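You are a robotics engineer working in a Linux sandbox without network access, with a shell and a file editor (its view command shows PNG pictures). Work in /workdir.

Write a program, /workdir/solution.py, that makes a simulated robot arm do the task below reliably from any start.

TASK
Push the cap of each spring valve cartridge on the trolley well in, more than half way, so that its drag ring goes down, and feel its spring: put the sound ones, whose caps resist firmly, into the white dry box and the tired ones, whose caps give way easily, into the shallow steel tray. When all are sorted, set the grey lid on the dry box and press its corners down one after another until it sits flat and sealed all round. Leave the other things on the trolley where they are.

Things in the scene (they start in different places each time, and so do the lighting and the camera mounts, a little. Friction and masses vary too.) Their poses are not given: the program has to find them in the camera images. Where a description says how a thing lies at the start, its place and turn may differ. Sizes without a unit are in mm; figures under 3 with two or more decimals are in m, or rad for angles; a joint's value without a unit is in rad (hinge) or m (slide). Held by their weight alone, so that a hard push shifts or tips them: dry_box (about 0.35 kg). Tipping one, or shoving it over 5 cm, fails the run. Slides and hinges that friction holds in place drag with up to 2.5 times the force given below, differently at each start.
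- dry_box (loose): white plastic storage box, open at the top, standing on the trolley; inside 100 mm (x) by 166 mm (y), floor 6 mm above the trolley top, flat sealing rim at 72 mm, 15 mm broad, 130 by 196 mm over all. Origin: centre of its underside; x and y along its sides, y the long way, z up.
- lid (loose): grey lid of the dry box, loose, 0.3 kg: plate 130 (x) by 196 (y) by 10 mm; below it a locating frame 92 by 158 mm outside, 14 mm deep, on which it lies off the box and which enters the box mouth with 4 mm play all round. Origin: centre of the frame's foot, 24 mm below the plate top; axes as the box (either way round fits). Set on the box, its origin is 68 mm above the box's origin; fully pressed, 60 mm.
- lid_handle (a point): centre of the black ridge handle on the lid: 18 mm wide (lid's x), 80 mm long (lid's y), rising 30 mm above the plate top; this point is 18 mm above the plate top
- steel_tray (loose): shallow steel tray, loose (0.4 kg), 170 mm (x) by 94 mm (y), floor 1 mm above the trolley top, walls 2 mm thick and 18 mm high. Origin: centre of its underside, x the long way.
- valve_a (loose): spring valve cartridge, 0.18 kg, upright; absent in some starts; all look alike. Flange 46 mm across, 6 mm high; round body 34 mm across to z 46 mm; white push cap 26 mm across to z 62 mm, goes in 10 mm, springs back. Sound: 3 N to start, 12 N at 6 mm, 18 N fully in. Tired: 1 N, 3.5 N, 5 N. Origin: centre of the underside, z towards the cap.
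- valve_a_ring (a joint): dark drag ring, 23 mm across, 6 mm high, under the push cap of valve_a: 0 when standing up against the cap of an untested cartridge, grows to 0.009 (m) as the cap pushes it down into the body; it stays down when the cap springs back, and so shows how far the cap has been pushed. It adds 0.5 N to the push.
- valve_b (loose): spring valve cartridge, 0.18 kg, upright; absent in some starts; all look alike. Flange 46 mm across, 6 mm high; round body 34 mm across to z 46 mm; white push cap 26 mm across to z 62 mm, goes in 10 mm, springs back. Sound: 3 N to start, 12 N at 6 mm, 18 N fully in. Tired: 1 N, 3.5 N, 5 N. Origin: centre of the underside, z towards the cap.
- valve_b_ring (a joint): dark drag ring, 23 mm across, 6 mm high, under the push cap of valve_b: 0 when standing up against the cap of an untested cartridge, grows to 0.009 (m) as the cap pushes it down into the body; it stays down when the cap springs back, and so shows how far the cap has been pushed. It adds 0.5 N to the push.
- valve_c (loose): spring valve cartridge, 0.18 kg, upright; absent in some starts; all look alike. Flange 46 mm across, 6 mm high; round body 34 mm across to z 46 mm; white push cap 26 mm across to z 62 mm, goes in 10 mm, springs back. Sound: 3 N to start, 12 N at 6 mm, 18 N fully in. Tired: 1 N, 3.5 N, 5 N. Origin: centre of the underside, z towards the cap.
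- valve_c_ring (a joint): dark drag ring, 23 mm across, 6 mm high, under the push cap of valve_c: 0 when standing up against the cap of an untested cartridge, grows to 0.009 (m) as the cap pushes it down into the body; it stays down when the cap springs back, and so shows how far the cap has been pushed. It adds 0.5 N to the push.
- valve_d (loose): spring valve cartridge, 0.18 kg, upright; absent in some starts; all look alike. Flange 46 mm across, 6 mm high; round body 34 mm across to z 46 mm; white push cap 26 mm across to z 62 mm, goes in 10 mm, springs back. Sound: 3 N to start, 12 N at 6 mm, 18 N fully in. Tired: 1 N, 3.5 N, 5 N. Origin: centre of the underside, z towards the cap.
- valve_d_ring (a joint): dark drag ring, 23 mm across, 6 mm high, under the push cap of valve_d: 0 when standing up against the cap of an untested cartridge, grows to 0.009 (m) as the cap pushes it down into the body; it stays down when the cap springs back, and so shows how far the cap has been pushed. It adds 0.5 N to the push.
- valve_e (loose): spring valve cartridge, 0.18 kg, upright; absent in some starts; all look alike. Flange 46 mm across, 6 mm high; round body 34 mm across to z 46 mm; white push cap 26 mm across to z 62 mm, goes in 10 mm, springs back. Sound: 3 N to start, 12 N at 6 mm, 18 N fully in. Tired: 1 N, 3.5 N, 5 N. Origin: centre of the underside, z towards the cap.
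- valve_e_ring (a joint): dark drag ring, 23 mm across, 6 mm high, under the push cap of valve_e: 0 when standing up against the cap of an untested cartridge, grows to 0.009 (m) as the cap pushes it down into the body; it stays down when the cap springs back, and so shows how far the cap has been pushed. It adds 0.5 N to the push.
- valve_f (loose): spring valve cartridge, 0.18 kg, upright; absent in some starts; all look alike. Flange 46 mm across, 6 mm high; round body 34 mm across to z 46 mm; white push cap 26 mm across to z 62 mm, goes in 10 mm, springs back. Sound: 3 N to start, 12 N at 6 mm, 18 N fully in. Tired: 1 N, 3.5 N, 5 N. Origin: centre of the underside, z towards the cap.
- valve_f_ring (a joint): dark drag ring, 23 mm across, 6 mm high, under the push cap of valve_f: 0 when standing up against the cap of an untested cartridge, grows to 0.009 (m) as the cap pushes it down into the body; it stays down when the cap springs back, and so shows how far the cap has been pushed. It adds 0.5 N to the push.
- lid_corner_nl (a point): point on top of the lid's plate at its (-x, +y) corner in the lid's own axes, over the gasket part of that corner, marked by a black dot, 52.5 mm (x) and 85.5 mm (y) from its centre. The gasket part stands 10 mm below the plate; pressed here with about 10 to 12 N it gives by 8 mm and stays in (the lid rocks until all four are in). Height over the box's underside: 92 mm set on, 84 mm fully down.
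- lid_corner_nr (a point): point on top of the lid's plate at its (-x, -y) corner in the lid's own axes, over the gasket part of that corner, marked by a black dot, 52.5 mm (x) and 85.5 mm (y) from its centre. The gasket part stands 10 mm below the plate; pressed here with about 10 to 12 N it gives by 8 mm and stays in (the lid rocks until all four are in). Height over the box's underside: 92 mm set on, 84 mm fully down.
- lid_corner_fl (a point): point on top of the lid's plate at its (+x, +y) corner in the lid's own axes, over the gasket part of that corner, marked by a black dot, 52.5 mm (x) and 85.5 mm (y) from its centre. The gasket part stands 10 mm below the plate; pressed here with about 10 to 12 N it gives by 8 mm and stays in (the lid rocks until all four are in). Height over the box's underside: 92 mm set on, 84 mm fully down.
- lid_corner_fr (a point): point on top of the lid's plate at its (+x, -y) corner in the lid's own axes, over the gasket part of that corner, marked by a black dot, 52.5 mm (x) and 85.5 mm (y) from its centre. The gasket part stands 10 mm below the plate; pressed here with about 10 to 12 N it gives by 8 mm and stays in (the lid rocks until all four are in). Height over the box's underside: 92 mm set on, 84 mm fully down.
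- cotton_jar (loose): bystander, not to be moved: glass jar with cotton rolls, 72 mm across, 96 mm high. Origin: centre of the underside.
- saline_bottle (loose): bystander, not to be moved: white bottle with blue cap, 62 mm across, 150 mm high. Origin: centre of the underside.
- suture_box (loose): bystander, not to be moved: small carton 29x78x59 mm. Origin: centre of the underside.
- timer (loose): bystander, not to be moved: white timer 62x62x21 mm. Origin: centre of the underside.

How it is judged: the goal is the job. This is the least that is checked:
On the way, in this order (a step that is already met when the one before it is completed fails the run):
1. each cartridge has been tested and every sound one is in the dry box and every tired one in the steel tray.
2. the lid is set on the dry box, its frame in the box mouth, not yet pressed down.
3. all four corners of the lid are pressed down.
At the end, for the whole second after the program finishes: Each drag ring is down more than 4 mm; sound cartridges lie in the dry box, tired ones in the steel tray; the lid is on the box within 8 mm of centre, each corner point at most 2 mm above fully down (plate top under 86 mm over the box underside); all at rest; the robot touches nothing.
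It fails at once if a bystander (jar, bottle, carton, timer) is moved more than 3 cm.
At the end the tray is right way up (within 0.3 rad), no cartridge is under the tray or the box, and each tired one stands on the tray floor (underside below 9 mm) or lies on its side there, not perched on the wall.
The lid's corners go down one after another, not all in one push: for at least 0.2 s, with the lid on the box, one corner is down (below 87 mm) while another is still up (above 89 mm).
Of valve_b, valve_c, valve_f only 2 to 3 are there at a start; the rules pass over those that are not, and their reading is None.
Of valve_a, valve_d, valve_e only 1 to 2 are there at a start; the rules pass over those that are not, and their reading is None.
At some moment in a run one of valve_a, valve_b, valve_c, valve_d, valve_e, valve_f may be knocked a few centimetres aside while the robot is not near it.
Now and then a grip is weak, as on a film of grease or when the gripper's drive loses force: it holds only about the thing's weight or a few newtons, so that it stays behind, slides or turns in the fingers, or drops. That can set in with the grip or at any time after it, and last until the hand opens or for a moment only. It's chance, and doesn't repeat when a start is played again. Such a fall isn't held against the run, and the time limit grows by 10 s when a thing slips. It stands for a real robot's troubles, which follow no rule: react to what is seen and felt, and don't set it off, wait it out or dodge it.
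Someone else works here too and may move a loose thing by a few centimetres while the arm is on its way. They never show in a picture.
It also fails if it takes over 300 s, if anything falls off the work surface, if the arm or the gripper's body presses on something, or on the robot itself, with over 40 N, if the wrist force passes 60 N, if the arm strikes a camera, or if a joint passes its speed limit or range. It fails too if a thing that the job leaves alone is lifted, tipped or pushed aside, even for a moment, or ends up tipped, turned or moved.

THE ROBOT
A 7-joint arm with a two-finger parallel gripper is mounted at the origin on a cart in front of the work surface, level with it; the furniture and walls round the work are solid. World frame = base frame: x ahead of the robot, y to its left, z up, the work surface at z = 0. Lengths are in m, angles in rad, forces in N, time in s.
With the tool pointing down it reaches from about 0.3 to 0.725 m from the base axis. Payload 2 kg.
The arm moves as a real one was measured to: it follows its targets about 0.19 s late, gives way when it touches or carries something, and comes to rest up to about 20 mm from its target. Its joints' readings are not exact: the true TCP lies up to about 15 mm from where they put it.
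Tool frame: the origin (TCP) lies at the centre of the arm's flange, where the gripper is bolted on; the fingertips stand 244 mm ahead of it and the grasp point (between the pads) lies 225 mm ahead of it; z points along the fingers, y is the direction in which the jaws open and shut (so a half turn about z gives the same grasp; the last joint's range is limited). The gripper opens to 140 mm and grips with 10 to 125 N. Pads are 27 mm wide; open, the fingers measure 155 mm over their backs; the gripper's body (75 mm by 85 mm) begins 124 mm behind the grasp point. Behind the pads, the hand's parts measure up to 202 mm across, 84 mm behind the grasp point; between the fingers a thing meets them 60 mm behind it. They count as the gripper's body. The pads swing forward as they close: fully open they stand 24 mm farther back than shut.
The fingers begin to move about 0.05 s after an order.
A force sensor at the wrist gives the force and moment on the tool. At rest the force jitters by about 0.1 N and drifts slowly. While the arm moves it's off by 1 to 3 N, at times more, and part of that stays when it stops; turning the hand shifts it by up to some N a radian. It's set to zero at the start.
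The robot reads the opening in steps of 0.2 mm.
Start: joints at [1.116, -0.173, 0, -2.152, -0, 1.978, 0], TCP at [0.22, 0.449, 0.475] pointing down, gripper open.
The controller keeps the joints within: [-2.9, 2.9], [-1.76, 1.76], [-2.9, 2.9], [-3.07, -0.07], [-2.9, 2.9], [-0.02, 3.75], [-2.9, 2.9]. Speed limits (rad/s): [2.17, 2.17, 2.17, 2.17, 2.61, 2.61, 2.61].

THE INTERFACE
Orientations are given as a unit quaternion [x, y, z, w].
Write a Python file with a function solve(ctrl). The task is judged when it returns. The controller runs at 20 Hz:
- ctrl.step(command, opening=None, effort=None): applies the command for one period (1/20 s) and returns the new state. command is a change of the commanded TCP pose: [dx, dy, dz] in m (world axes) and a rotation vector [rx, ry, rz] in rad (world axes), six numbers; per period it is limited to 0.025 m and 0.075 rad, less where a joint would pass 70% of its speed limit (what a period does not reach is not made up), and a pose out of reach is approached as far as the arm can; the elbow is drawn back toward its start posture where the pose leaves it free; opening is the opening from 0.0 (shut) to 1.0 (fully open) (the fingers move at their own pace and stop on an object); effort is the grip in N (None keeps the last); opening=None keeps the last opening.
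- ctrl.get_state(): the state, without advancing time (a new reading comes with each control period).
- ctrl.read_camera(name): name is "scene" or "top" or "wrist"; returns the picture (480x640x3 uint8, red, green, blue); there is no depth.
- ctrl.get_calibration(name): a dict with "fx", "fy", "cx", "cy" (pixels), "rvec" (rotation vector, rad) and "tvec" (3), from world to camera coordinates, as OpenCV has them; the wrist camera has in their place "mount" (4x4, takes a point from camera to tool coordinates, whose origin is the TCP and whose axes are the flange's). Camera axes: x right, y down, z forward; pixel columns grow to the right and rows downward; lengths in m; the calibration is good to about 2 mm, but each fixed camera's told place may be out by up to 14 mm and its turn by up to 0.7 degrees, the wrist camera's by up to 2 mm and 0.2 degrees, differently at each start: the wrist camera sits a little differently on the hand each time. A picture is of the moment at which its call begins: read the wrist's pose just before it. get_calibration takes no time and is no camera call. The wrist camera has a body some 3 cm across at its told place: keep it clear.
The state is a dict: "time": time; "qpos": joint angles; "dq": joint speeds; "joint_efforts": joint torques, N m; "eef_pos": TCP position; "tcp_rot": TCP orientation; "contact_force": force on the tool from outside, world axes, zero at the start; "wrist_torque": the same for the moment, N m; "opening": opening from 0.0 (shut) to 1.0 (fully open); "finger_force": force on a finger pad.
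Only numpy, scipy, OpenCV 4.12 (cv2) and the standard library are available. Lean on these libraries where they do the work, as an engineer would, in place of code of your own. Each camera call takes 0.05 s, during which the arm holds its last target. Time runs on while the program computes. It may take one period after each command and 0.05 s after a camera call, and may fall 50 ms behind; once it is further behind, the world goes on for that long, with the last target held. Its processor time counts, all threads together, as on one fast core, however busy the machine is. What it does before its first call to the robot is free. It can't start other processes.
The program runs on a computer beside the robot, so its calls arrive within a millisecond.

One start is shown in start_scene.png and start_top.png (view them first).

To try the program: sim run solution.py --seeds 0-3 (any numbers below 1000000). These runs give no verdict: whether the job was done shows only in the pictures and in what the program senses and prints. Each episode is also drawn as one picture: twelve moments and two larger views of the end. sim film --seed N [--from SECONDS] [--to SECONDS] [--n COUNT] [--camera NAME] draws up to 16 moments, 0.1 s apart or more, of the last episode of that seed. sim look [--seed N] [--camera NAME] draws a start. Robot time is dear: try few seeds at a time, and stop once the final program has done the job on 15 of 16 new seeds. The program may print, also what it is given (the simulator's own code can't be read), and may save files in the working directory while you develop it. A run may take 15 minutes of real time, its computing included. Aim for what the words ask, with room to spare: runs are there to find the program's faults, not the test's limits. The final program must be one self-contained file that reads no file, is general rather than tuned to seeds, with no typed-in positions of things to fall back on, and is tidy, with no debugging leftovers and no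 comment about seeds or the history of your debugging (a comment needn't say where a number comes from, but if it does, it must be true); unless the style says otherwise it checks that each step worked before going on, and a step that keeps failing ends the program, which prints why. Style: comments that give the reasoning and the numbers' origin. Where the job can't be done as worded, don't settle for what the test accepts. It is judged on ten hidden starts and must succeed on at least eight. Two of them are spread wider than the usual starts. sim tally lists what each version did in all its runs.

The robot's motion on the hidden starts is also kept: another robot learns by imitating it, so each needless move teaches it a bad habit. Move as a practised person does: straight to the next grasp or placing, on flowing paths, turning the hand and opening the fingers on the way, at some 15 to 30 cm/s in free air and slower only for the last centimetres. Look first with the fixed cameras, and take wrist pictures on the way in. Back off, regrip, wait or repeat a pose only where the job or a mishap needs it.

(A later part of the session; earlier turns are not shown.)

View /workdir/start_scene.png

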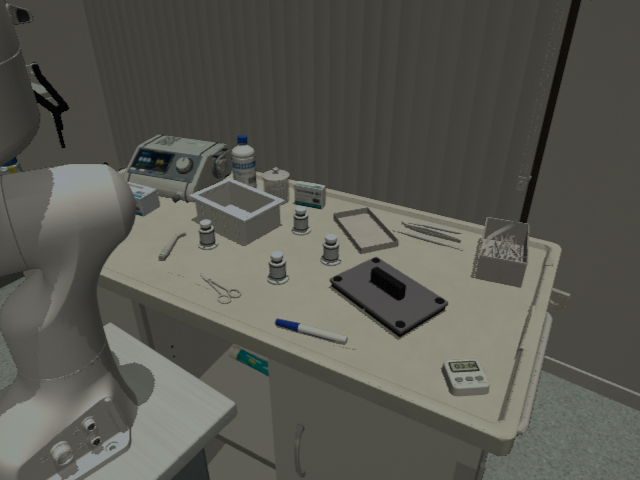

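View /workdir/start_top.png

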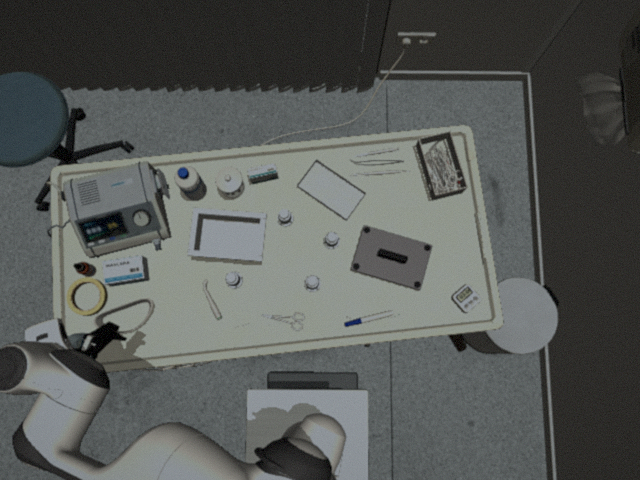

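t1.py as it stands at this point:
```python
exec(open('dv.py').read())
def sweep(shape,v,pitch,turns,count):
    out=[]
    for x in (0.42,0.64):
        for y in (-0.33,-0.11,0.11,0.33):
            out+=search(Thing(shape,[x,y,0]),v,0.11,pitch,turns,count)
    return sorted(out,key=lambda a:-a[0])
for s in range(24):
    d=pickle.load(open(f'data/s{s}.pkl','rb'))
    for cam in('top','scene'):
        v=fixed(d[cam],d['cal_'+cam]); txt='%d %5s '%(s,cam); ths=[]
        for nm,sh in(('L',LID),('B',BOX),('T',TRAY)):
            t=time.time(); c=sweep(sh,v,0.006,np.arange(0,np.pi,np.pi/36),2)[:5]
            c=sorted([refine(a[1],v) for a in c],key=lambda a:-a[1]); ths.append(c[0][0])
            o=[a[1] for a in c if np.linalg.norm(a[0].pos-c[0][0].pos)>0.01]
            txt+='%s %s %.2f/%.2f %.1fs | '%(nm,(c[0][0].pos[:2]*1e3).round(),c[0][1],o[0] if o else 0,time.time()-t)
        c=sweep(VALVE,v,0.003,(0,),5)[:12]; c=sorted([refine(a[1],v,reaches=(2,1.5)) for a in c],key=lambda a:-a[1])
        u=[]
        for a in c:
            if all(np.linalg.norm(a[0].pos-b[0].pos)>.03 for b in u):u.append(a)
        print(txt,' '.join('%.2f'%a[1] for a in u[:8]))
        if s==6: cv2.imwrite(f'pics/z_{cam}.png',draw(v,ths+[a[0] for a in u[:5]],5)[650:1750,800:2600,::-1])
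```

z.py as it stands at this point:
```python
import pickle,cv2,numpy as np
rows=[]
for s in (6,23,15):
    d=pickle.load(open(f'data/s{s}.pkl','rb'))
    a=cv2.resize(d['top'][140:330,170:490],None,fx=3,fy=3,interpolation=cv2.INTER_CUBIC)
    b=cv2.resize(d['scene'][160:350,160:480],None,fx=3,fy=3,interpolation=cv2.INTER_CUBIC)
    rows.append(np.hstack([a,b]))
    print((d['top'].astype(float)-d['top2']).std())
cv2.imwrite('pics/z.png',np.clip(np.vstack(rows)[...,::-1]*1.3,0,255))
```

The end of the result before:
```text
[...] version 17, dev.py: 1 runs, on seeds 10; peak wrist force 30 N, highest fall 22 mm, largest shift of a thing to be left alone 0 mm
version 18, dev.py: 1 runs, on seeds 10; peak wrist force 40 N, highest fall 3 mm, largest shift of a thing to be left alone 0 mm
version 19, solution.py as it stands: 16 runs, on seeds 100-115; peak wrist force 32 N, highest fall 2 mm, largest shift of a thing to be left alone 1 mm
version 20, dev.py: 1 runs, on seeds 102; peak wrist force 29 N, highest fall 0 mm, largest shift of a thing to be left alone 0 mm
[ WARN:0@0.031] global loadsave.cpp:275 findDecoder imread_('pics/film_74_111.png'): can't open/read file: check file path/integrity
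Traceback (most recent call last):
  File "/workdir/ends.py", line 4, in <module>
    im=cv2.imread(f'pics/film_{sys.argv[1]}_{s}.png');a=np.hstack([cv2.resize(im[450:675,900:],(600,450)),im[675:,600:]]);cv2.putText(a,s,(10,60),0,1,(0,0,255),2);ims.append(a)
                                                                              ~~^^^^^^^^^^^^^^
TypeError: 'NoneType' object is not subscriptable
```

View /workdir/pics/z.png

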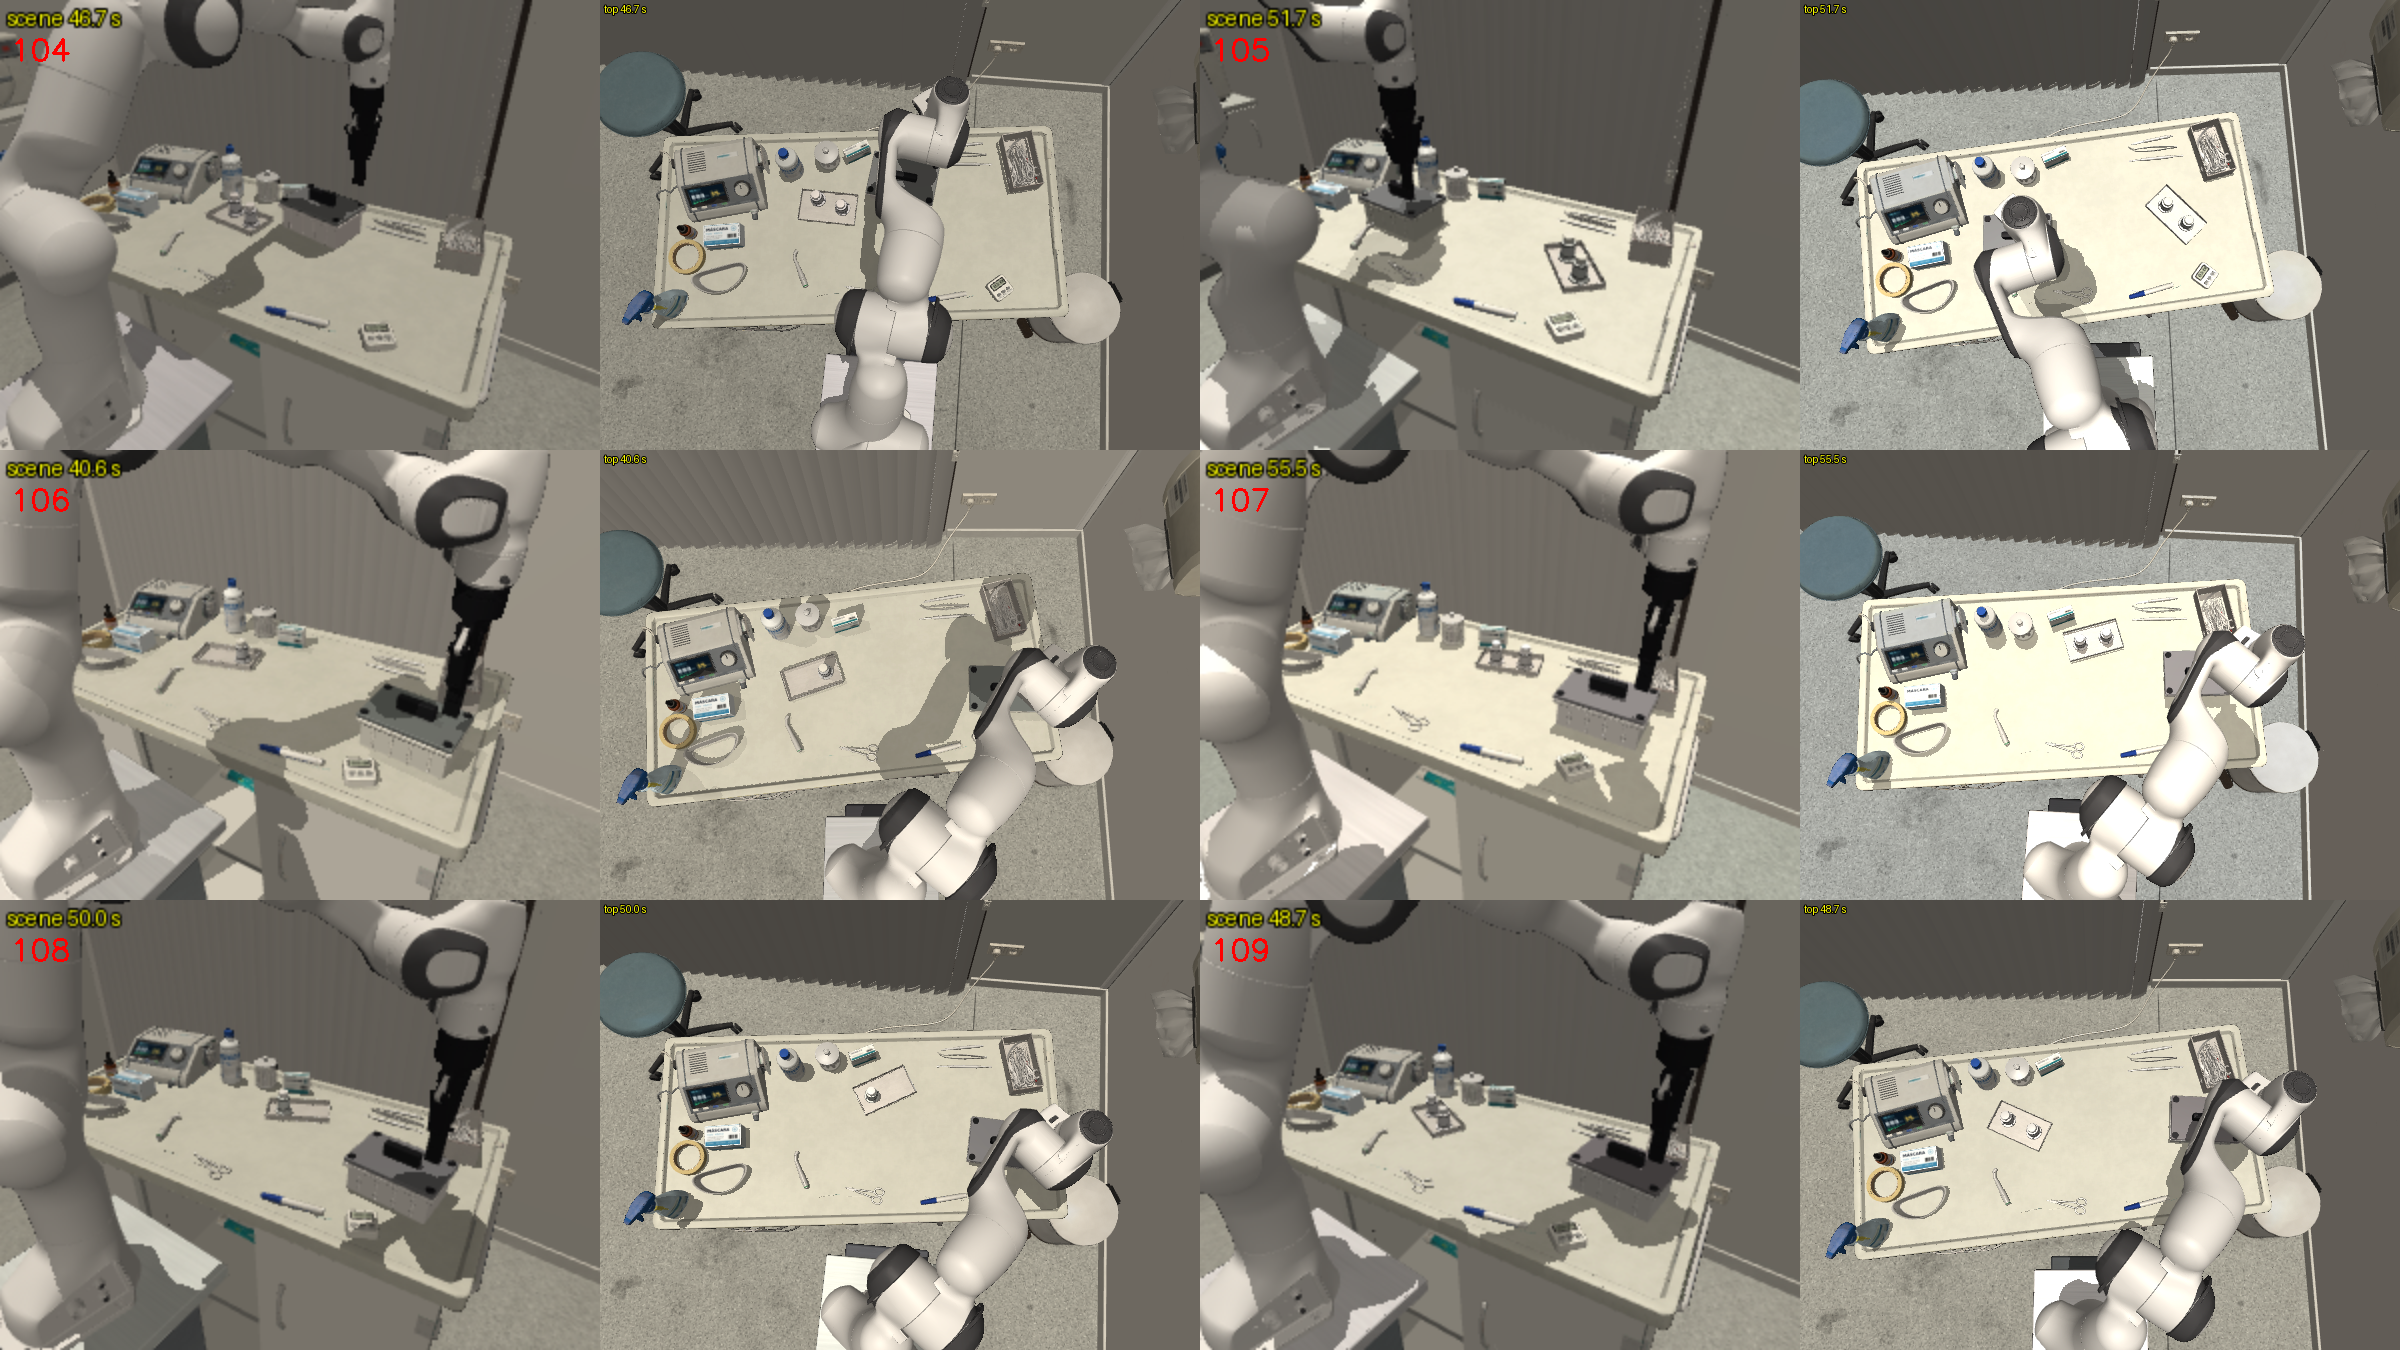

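```bash
cd /workdir; cat cap.py; sim look --seed 111 --camera top; sim look --seed 111 --camera scene; sim film --seed 110 --from 17 --to 33 --n 12 --camera wrist
```

View /workdir/pics/film_74_110.png

```text
import pickle, os, time, numpy as np
def solve(ctrl):
    d={'state':ctrl.get_state()}
    for n in ('top','scene','wrist'):
        d[n]=ctrl.read_camera(n); d['cal_'+n]=ctrl.get_calibration(n)
    d['top2']=ctrl.read_camera('top')
    pickle.dump(d,open('/workdir/data/cap_%d.pkl'%time.time_ns(),'wb'))
picture: /workdir/pics/look_3.png
picture: /workdir/pics/look_4.png
picture: /workdir/pics/part_3_110.png
```

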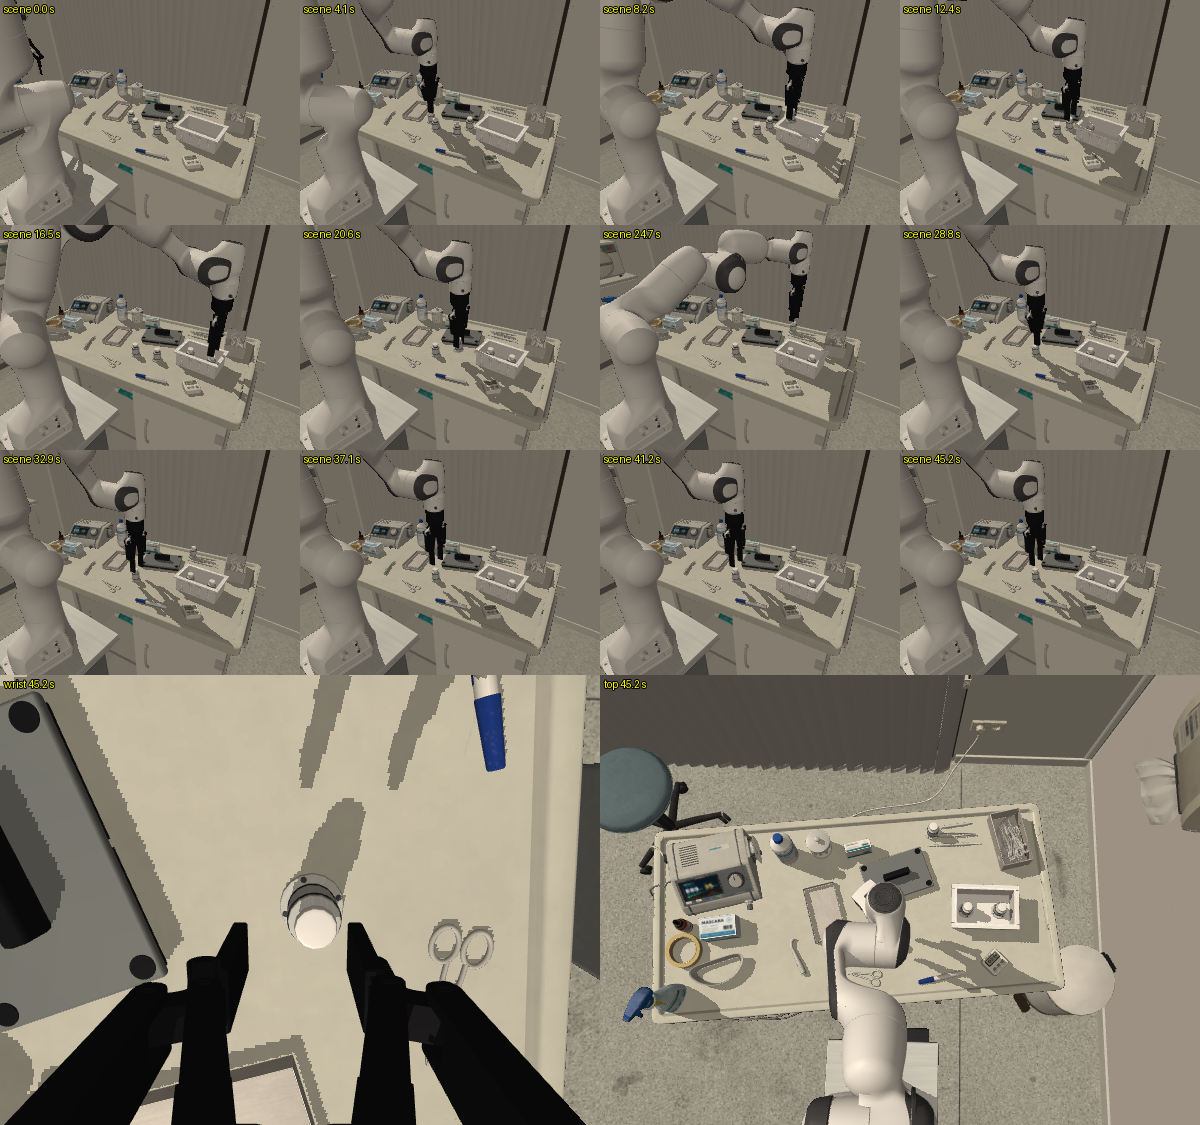

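```bash
cd /workdir; rm -f data/cap_*; sed -i "s/; d\['cal_'+n\]=ctrl.get_calibration(n)/; d['cal_'+n]=ctrl.get_calibration(n)/; /top2/d" cap.py; sed -i "s|pickle.dump(d,open('/workdir/data/cap_%d.pkl'%time.time_ns(),'wb'))|k=time.time_ns(); print('id',k); pickle.dump(d,open('/workdir/data/cap_%d.pkl'%k,'wb'))|" cap.py
(sim run cap.py --seeds 110-111; sim run cap.py --seeds 200-259) > /tmp/c; python3 - <<'E'
import re,os
s=open('/tmp/c').read()
r=re.findall(r'seed (\d+): ran.*?id (\d+)',s,re.S);print(len(r))
for a,b in r: os.rename(f'/workdir/data/cap_{b}.pkl',f'/workdir/data/s{a}.pkl')
E
head -5 /tmp/c; tail -2 /tmp/c; nproc
```

```text
62
seed 110: ran (1.45 s)
  peaks (forces smoothed over 0.04 s; joint_speed as a share of its limit): {'wrist_N': 0.03, 'joint_speed': 0.0}
  printed:
    id 1799227746733685387
seed 111: ran (1.45 s)
    id 1799227857978459978
60 run
4
```

```bash
cd /workdir; cat > t12.py <<'E'
import pickle,numpy as np,time,sys,cv2,solution as S
from multiprocessing import Pool
SE=list(range(24))+[110,111]+list(range(200,260))
class C:
    def __init__(s,d): s.d=d
    def get_state(s): return s.d['state']
    def get_calibration(s,n): return s.d['cal_'+n]
    def read_camera(s,n): return s.d[n]
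fl=S.find_large;fv=S.find_valves;LOG=[]
def f(shape,*a,**k):
    r=fl(shape,*a,**k)
    if shape in(S.LID,S.BOX,S.TRAY):
        o=[x[0] for x in r if np.linalg.norm(x[1].pos-r[0][1].pos)>.03]
        LOG.append('%s %.2f/%.2f'%({S.LID:'L',S.BOX:'B',S.TRAY:'T'}[shape],r[0][0] if r else 0,o[0] if o else 0))
    return r
def g(*a):
    r=fv(*a);LOG.append(' '.join('%d'%(100*m) for m,_ in r[:6]));return r
S.find_large=f;S.find_valves=g
def one(s):
    LOG.clear();d=pickle.load(open(f'data/s{s}.pkl','rb'));j=S.Job.__new__(S.Job);t0=time.time()
    try: j.__init__(C(d));LOG.append('n=%d'%len(j.waiting))
    except S.Failure as e: LOG.append(str(e))
    t0=time.time()-t0
    v=j.picture('top');im=d['top'].copy();im=np.clip(im*(150/im[200:330,200:500].mean()),0,255).astype('u1')
    for t,c in [(getattr(j,k,None),c) for k,c in(('box',(0,0,255)),('tray',(255,0,0)),('lid',(255,255,0)))]+[(t,(0,200,0)) for t in getattr(j,'waiting',[])]:
        if t: cv2.polylines(im,[cv2.convexHull(v.project(t.to_world(t.shape.corners*[1.1,1.1,1])).astype(np.int32))],True,c,1,16)
    c=v.project(np.array([.58,-.03,0])).astype(int);im=cv2.getRectSubPix(im,(360,220),c.tolist());cv2.putText(im,str(s),(3,18),0,.6,(255,0,255),2)
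    return s,' | '.join(LOG)+' %.1fs'%t0,im
if __name__=='__main__':
    se=[int(a) for a in sys.argv[1:]] or SE
    R=Pool(4).map(one,se)
    for s,l,_ in R: print(s,l)
    ims=[r[2] for r in R if r[0]>23 or len(sys.argv)>1]
    for k in range(0,len(ims),35):
        p=ims[k:k+35];p+=[p[0]*0]*(-len(p)%5)
        cv2.imwrite(f'pics/sv{k//35}.png',np.vstack([np.hstack(p[i:i+5]) for i in range(0,len(p),5)])[...,::-1])
E
python3 t12.py
```

View /workdir/pics/sv0.png

View /workdir/pics/sv1.png

```text
0 L 1.16/0.38 | B 1.15/0.59 | T 1.48/0.83 | 72 69 67 | n=3 10.2s
1 L 1.11/0.49 | B 1.21/0.46 | T 1.58/0.96 | 70 69 68 68 | n=4 8.6s
2 L 1.30/0.51 | B 1.32/0.87 | T 1.49/0.82 | 82 79 77 74 74 44 | n=5 8.9s
3 L 1.24/0.51 | B 1.22/0.97 | T 1.15/0.64 | 72 67 65 63 | n=4 8.0s
4 L 1.20/0.43 | B 1.55/1.01 | T 1.11/0.77 | 83 81 70 50 41 | n=3 7.8s
5 L 1.08/0.38 | B 1.55/0.82 | T 1.50/0.84 | 77 76 72 47 45 41 | n=3 8.4s
6 L 1.39/0.48 | B 1.16/0.80 | T 1.62/0.89 | 81 79 79 76 74 41 | n=5 10.5s
7 L 1.42/0.50 | B 1.62/0.82 | T 1.23/0.64 | 79 77 77 75 75 45 | n=5 10.2s
8 L 1.26/0.41 | B 1.19/0.75 | T 1.35/0.83 | 78 78 78 78 72 47 | n=5 9.0s
9 L 1.23/0.83 | B 1.15/0.96 | T 1.51/0.90 | 81 76 75 73 72 50 | n=5 8.0s
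10 L 1.21/0.33 | B 1.26/0.97 | T 1.54/0.55 | 78 77 73 | n=3 8.0s
11 L 1.19/0.38 | B 1.36/0.68 | T 1.62/0.98 | 83 80 79 77 44 42 | n=4 8.3s
12 L 1.33/0.54 | B 1.18/0.47 | T 0.94/0.91 | 70 65 62 62 | n=4 9.7s
13 L 1.13/0.64 | B 1.23/0.83 | T 1.34/0.61 | 79 79 78 75 75 | n=5 8.6s
14 L 1.38/0.98 | B 1.29/0.71 | T 1.58/0.89 | 76 76 74 73 36 | n=4 9.1s
15 L 1.57/0.72 | B 1.61/0.67 | T 1.38/0.82 | 81 79 76 74 | n=4 7.9s
16 L 1.27/0.68 | B 1.29/0.59 | T 1.28/0.75 | 82 79 78 77 76 44 | n=5 8.6s
17 L 1.17/0.56 | B 1.06/0.64 | T 1.28/0.86 | 74 71 71 | n=3 8.2s
18 L 1.18/0.53 | B 1.63/1.20 | T 1.38/0.73 | 78 78 77 76 45 | n=4 11.0s
19 L 1.35/0.51 | B 1.14/1.07 | T 0.93/0.50 | 62 61 61 57 51 | n=5 10.4s
20 L 1.46/0.54 | B 1.25/0.83 | T 1.38/0.63 | 77 77 73 70 | n=4 8.4s
21 L 1.08/0.41 | B 1.40/0.71 | T 1.23/0.70 | 78 77 76 69 45 44 | n=4 8.1s
22 L 1.24/0.46 | B 1.17/0.56 | T 1.31/0.78 | 78 77 75 75 74 48 | n=5 8.1s
23 L 1.21/0.42 | B 1.39/0.92 | T 1.39/1.04 | 70 63 62 60 34 | n=4 8.4s
110 L 1.26/0.44 | B 0.79/0.42 | T 0.85/0.82 | 75 71 65 64 35 | n=4 8.0s
111 L 1.27/0.66 | B 0.61/0.46 | the box is not to be seen 2.9s
200 L 1.38/1.00 | B 1.29/0.59 | T 1.60/1.02 | 80 78 77 77 46 43 | n=4 9.2s
201 L 1.30/0.58 | B 1.25/0.78 | T 1.20/0.72 | 82 81 81 77 48 44 | n=4 8.4s
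202 L 1.31/0.47 | B 1.15/0.59 | T 1.35/0.76 | 74 74 72 72 42 | n=4 8.0s
203 L 1.36/0.49 | B 0.99/0.41 | T 1.35/0.67 | 72 65 64 58 | n=4 7.7s
204 L 1.26/0.55 | B 1.11/0.50 | T 1.40/0.49 | 76 71 69 66 | n=4 8.1s
205 L 0.97/0.80 | B 0.55/0.47 | the box is not to be seen 3.0s
206 L 1.22/0.62 | B 1.33/0.62 | T 1.15/0.69 | 70 69 68 59 | n=4 9.8s
207 L 1.33/0.54 | B 0.91/0.64 | T 1.31/0.93 | 72 55 | fewer than three cartridges are to be seen 6.7s
208 L 1.33/0.62 | B 1.04/0.70 | T 1.45/0.86 | 76 76 75 74 73 48 | n=5 8.1s
209 L 1.30/0.47 | B 1.11/0.67 | T 1.45/0.96 | 78 76 73 | n=3 8.0s
210 L 1.44/0.71 | B 1.33/0.85 | T 1.59/0.81 | 82 78 78 43 43 | n=3 8.4s
211 L 1.23/0.54 | B 1.23/0.49 | T 0.75/0.73 | 73 70 69 64 | n=4 9.1s
212 L 1.24/0.42 | B 1.41/0.66 | T 1.47/0.62 | 72 71 71 70 | n=4 8.5s
213 L 1.42/0.48 | B 1.07/0.73 | T 1.48/0.80 | 77 76 75 | n=3 8.3s
214 L 1.13/0.37 | B 1.20/0.60 | T 1.59/0.73 | 81 80 80 40 | n=3 8.7s
215 L 1.46/0.46 | B 1.32/0.69 | T 1.56/0.97 | 67 67 65 58 | n=4 9.8s
216 L 1.45/0.83 | B 1.24/0.56 | T 1.46/0.76 | 72 70 66 66 46 | n=4 8.1s
217 L 1.12/0.46 | B 1.37/1.09 | T 1.54/0.62 | 79 75 74 74 71 44 | n=5 9.3s
218 L 1.28/0.51 | B 1.18/0.55 | T 1.09/1.00 | 72 70 67 58 39 36 | n=4 8.4s
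219 L 1.07/0.51 | B 1.39/0.95 | T 1.21/0.87 | 79 78 76 75 47 | n=4 8.1s
220 L 1.32/0.42 | B 0.99/0.52 | T 1.43/0.70 | 70 65 64 63 | n=4 8.1s
221 L 1.31/0.63 | B 1.38/1.05 | T 1.54/0.79 | 79 76 76 | n=3 9.1s
222 L 1.40/0.90 | B 1.36/0.96 | T 1.62/0.74 | 78 77 76 75 | n=4 8.5s
223 L 1.11/0.53 | B 1.07/0.47 | T 1.13/0.53 | 67 64 63 61 | n=4 8.1s
224 L 1.36/0.49 | B 1.29/0.85 | T 1.29/0.83 | 75 74 74 70 68 | n=5 8.2s
225 L 1.35/0.39 | B 1.28/0.81 | T 1.46/0.60 | 78 78 77 77 42 | n=4 8.0s
226 L 1.22/0.47 | B 1.20/0.57 | T 1.37/0.92 | 81 80 76 75 71 | n=5 9.0s
227 L 1.06/0.56 | B 0.81/0.53 | T 1.49/0.84 | 72 70 66 63 | n=4 9.7s
228 L 0.99/0.49 | B 1.07/0.54 | T 1.52/1.19 | 70 69 66 62 62 | n=5 9.0s
229 L 1.23/0.39 | B 1.63/0.55 | T 1.07/0.63 | 71 69 67 67 65 | n=5 8.4s
230 L 1.33/0.67 | B 1.48/0.79 | T 1.40/0.71 | 76 75 75 73 44 42 | n=4 8.3s
231 L 1.21/0.55 | B 1.32/0.97 | T 1.32/0.58 | 72 69 68 66 64 | n=5 8.1s
232 L 1.28/0.56 | B 1.34/0.77 | T 1.60/0.86 | 80 78 75 73 46 44 | n=4 8.4s
233 L 1.13/0.43 | B 1.49/1.29 | T 1.05/0.62 | 74 73 70 67 62 | n=5 8.8s
234 L 1.13/0.53 | B 0.99/0.37 | T 1.24/0.95 | 55 53 | fewer than three cartridges are to be seen 6.5s
235 L 1.23/0.47 | B 1.09/0.39 | T 1.31/0.69 | 78 75 71 68 | n=4 8.0s
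236 L 1.32/0.47 | B 1.38/0.51 | T 1.14/0.81 | 82 78 78 73 50 45 | n=4 8.2s
237 L 1.52/0.61 | B 0.78/0.44 | T 1.47/0.78 | 72 71 62 35 | n=3 7.9s
238 L 1.22/0.47 | B 1.16/0.95 | T 1.03/0.54 | 77 75 74 73 39 | n=4 8.6s
239 L 1.38/0.46 | B 1.36/0.50 | T 1.58/0.59 | 82 77 73 50 47 40 | n=3 9.1s
240 L 1.36/0.78 | B 1.03/0.74 | T 1.38/0.73 | 76 75 66 43 | n=3 8.1s
241 L 1.22/0.69 | B 1.05/0.50 | T 1.33/0.77 | 73 72 71 66 | n=4 8.9s
242 L 1.26/0.56 | B 1.35/0.69 | T 1.52/0.79 | 77 75 73 70 | n=4 8.4s
243 L 1.20/0.42 | B 1.29/0.53 | T 1.52/0.84 | 79 79 77 74 48 45 | n=4 8.3s
244 L 1.40/0.63 | B 1.28/0.64 | T 1.52/0.78 | 69 67 65 63 61 | n=5 8.4s
245 L 1.22/0.61 | B 1.44/1.02 | T 1.53/0.84 | 78 78 77 75 49 | n=4 8.7s
246 L 1.24/0.60 | B 0.97/0.40 | T 1.43/0.74 | 73 72 71 70 67 | n=5 9.1s
247 L 1.22/0.40 | B 1.17/0.82 | T 1.28/1.10 | 73 70 67 | n=3 6.5s
248 L 1.30/0.38 | B 1.30/0.42 | T 1.08/0.72 | 74 73 71 70 36 | n=4 5.5s
249 L 1.11/0.39 | B 1.39/0.58 | T 1.56/0.85 | 79 76 75 71 66 | n=5 3.8s
250 L 1.31/0.41 | B 1.55/0.75 | T 1.62/0.92 | 77 76 76 47 33 | n=3 4.0s
251 L 1.30/0.54 | B 1.31/0.66 | T 1.68/0.75 | 77 77 77 76 43 | n=4 3.8s
252 L 1.02/0.51 | B 1.25/0.83 | T 1.27/0.75 | 79 76 74 71 47 | n=4 9.1s
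253 L 1.20/0.50 | B 1.33/0.94 | T 1.63/0.88 | 76 76 73 72 40 38 | n=4 6.5s
254 L 1.48/0.62 | B 1.08/0.75 | T 1.55/1.22 | 72 71 68 | n=3 5.1s
255 L 1.40/0.85 | B 1.36/0.78 | T 1.37/0.80 | 78 77 77 76 45 | n=4 4.6s
256 L 1.12/0.34 | B 1.36/0.86 | T 1.36/0.61 | 81 78 78 73 | n=4 4.7s
257 L 1.11/0.56 | B 0.90/0.55 | T 1.10/0.84 | 57 56 55 40 | n=3 3.2s
258 L 1.05/0.52 | B 1.13/0.62 | T 1.21/0.57 | 60 58 57 56 40 | n=4 7.2s
259 L 1.46/0.96 | B 1.33/0.94 | T 1.56/0.80 | 79 77 75 44 | n=3 6.1s
```

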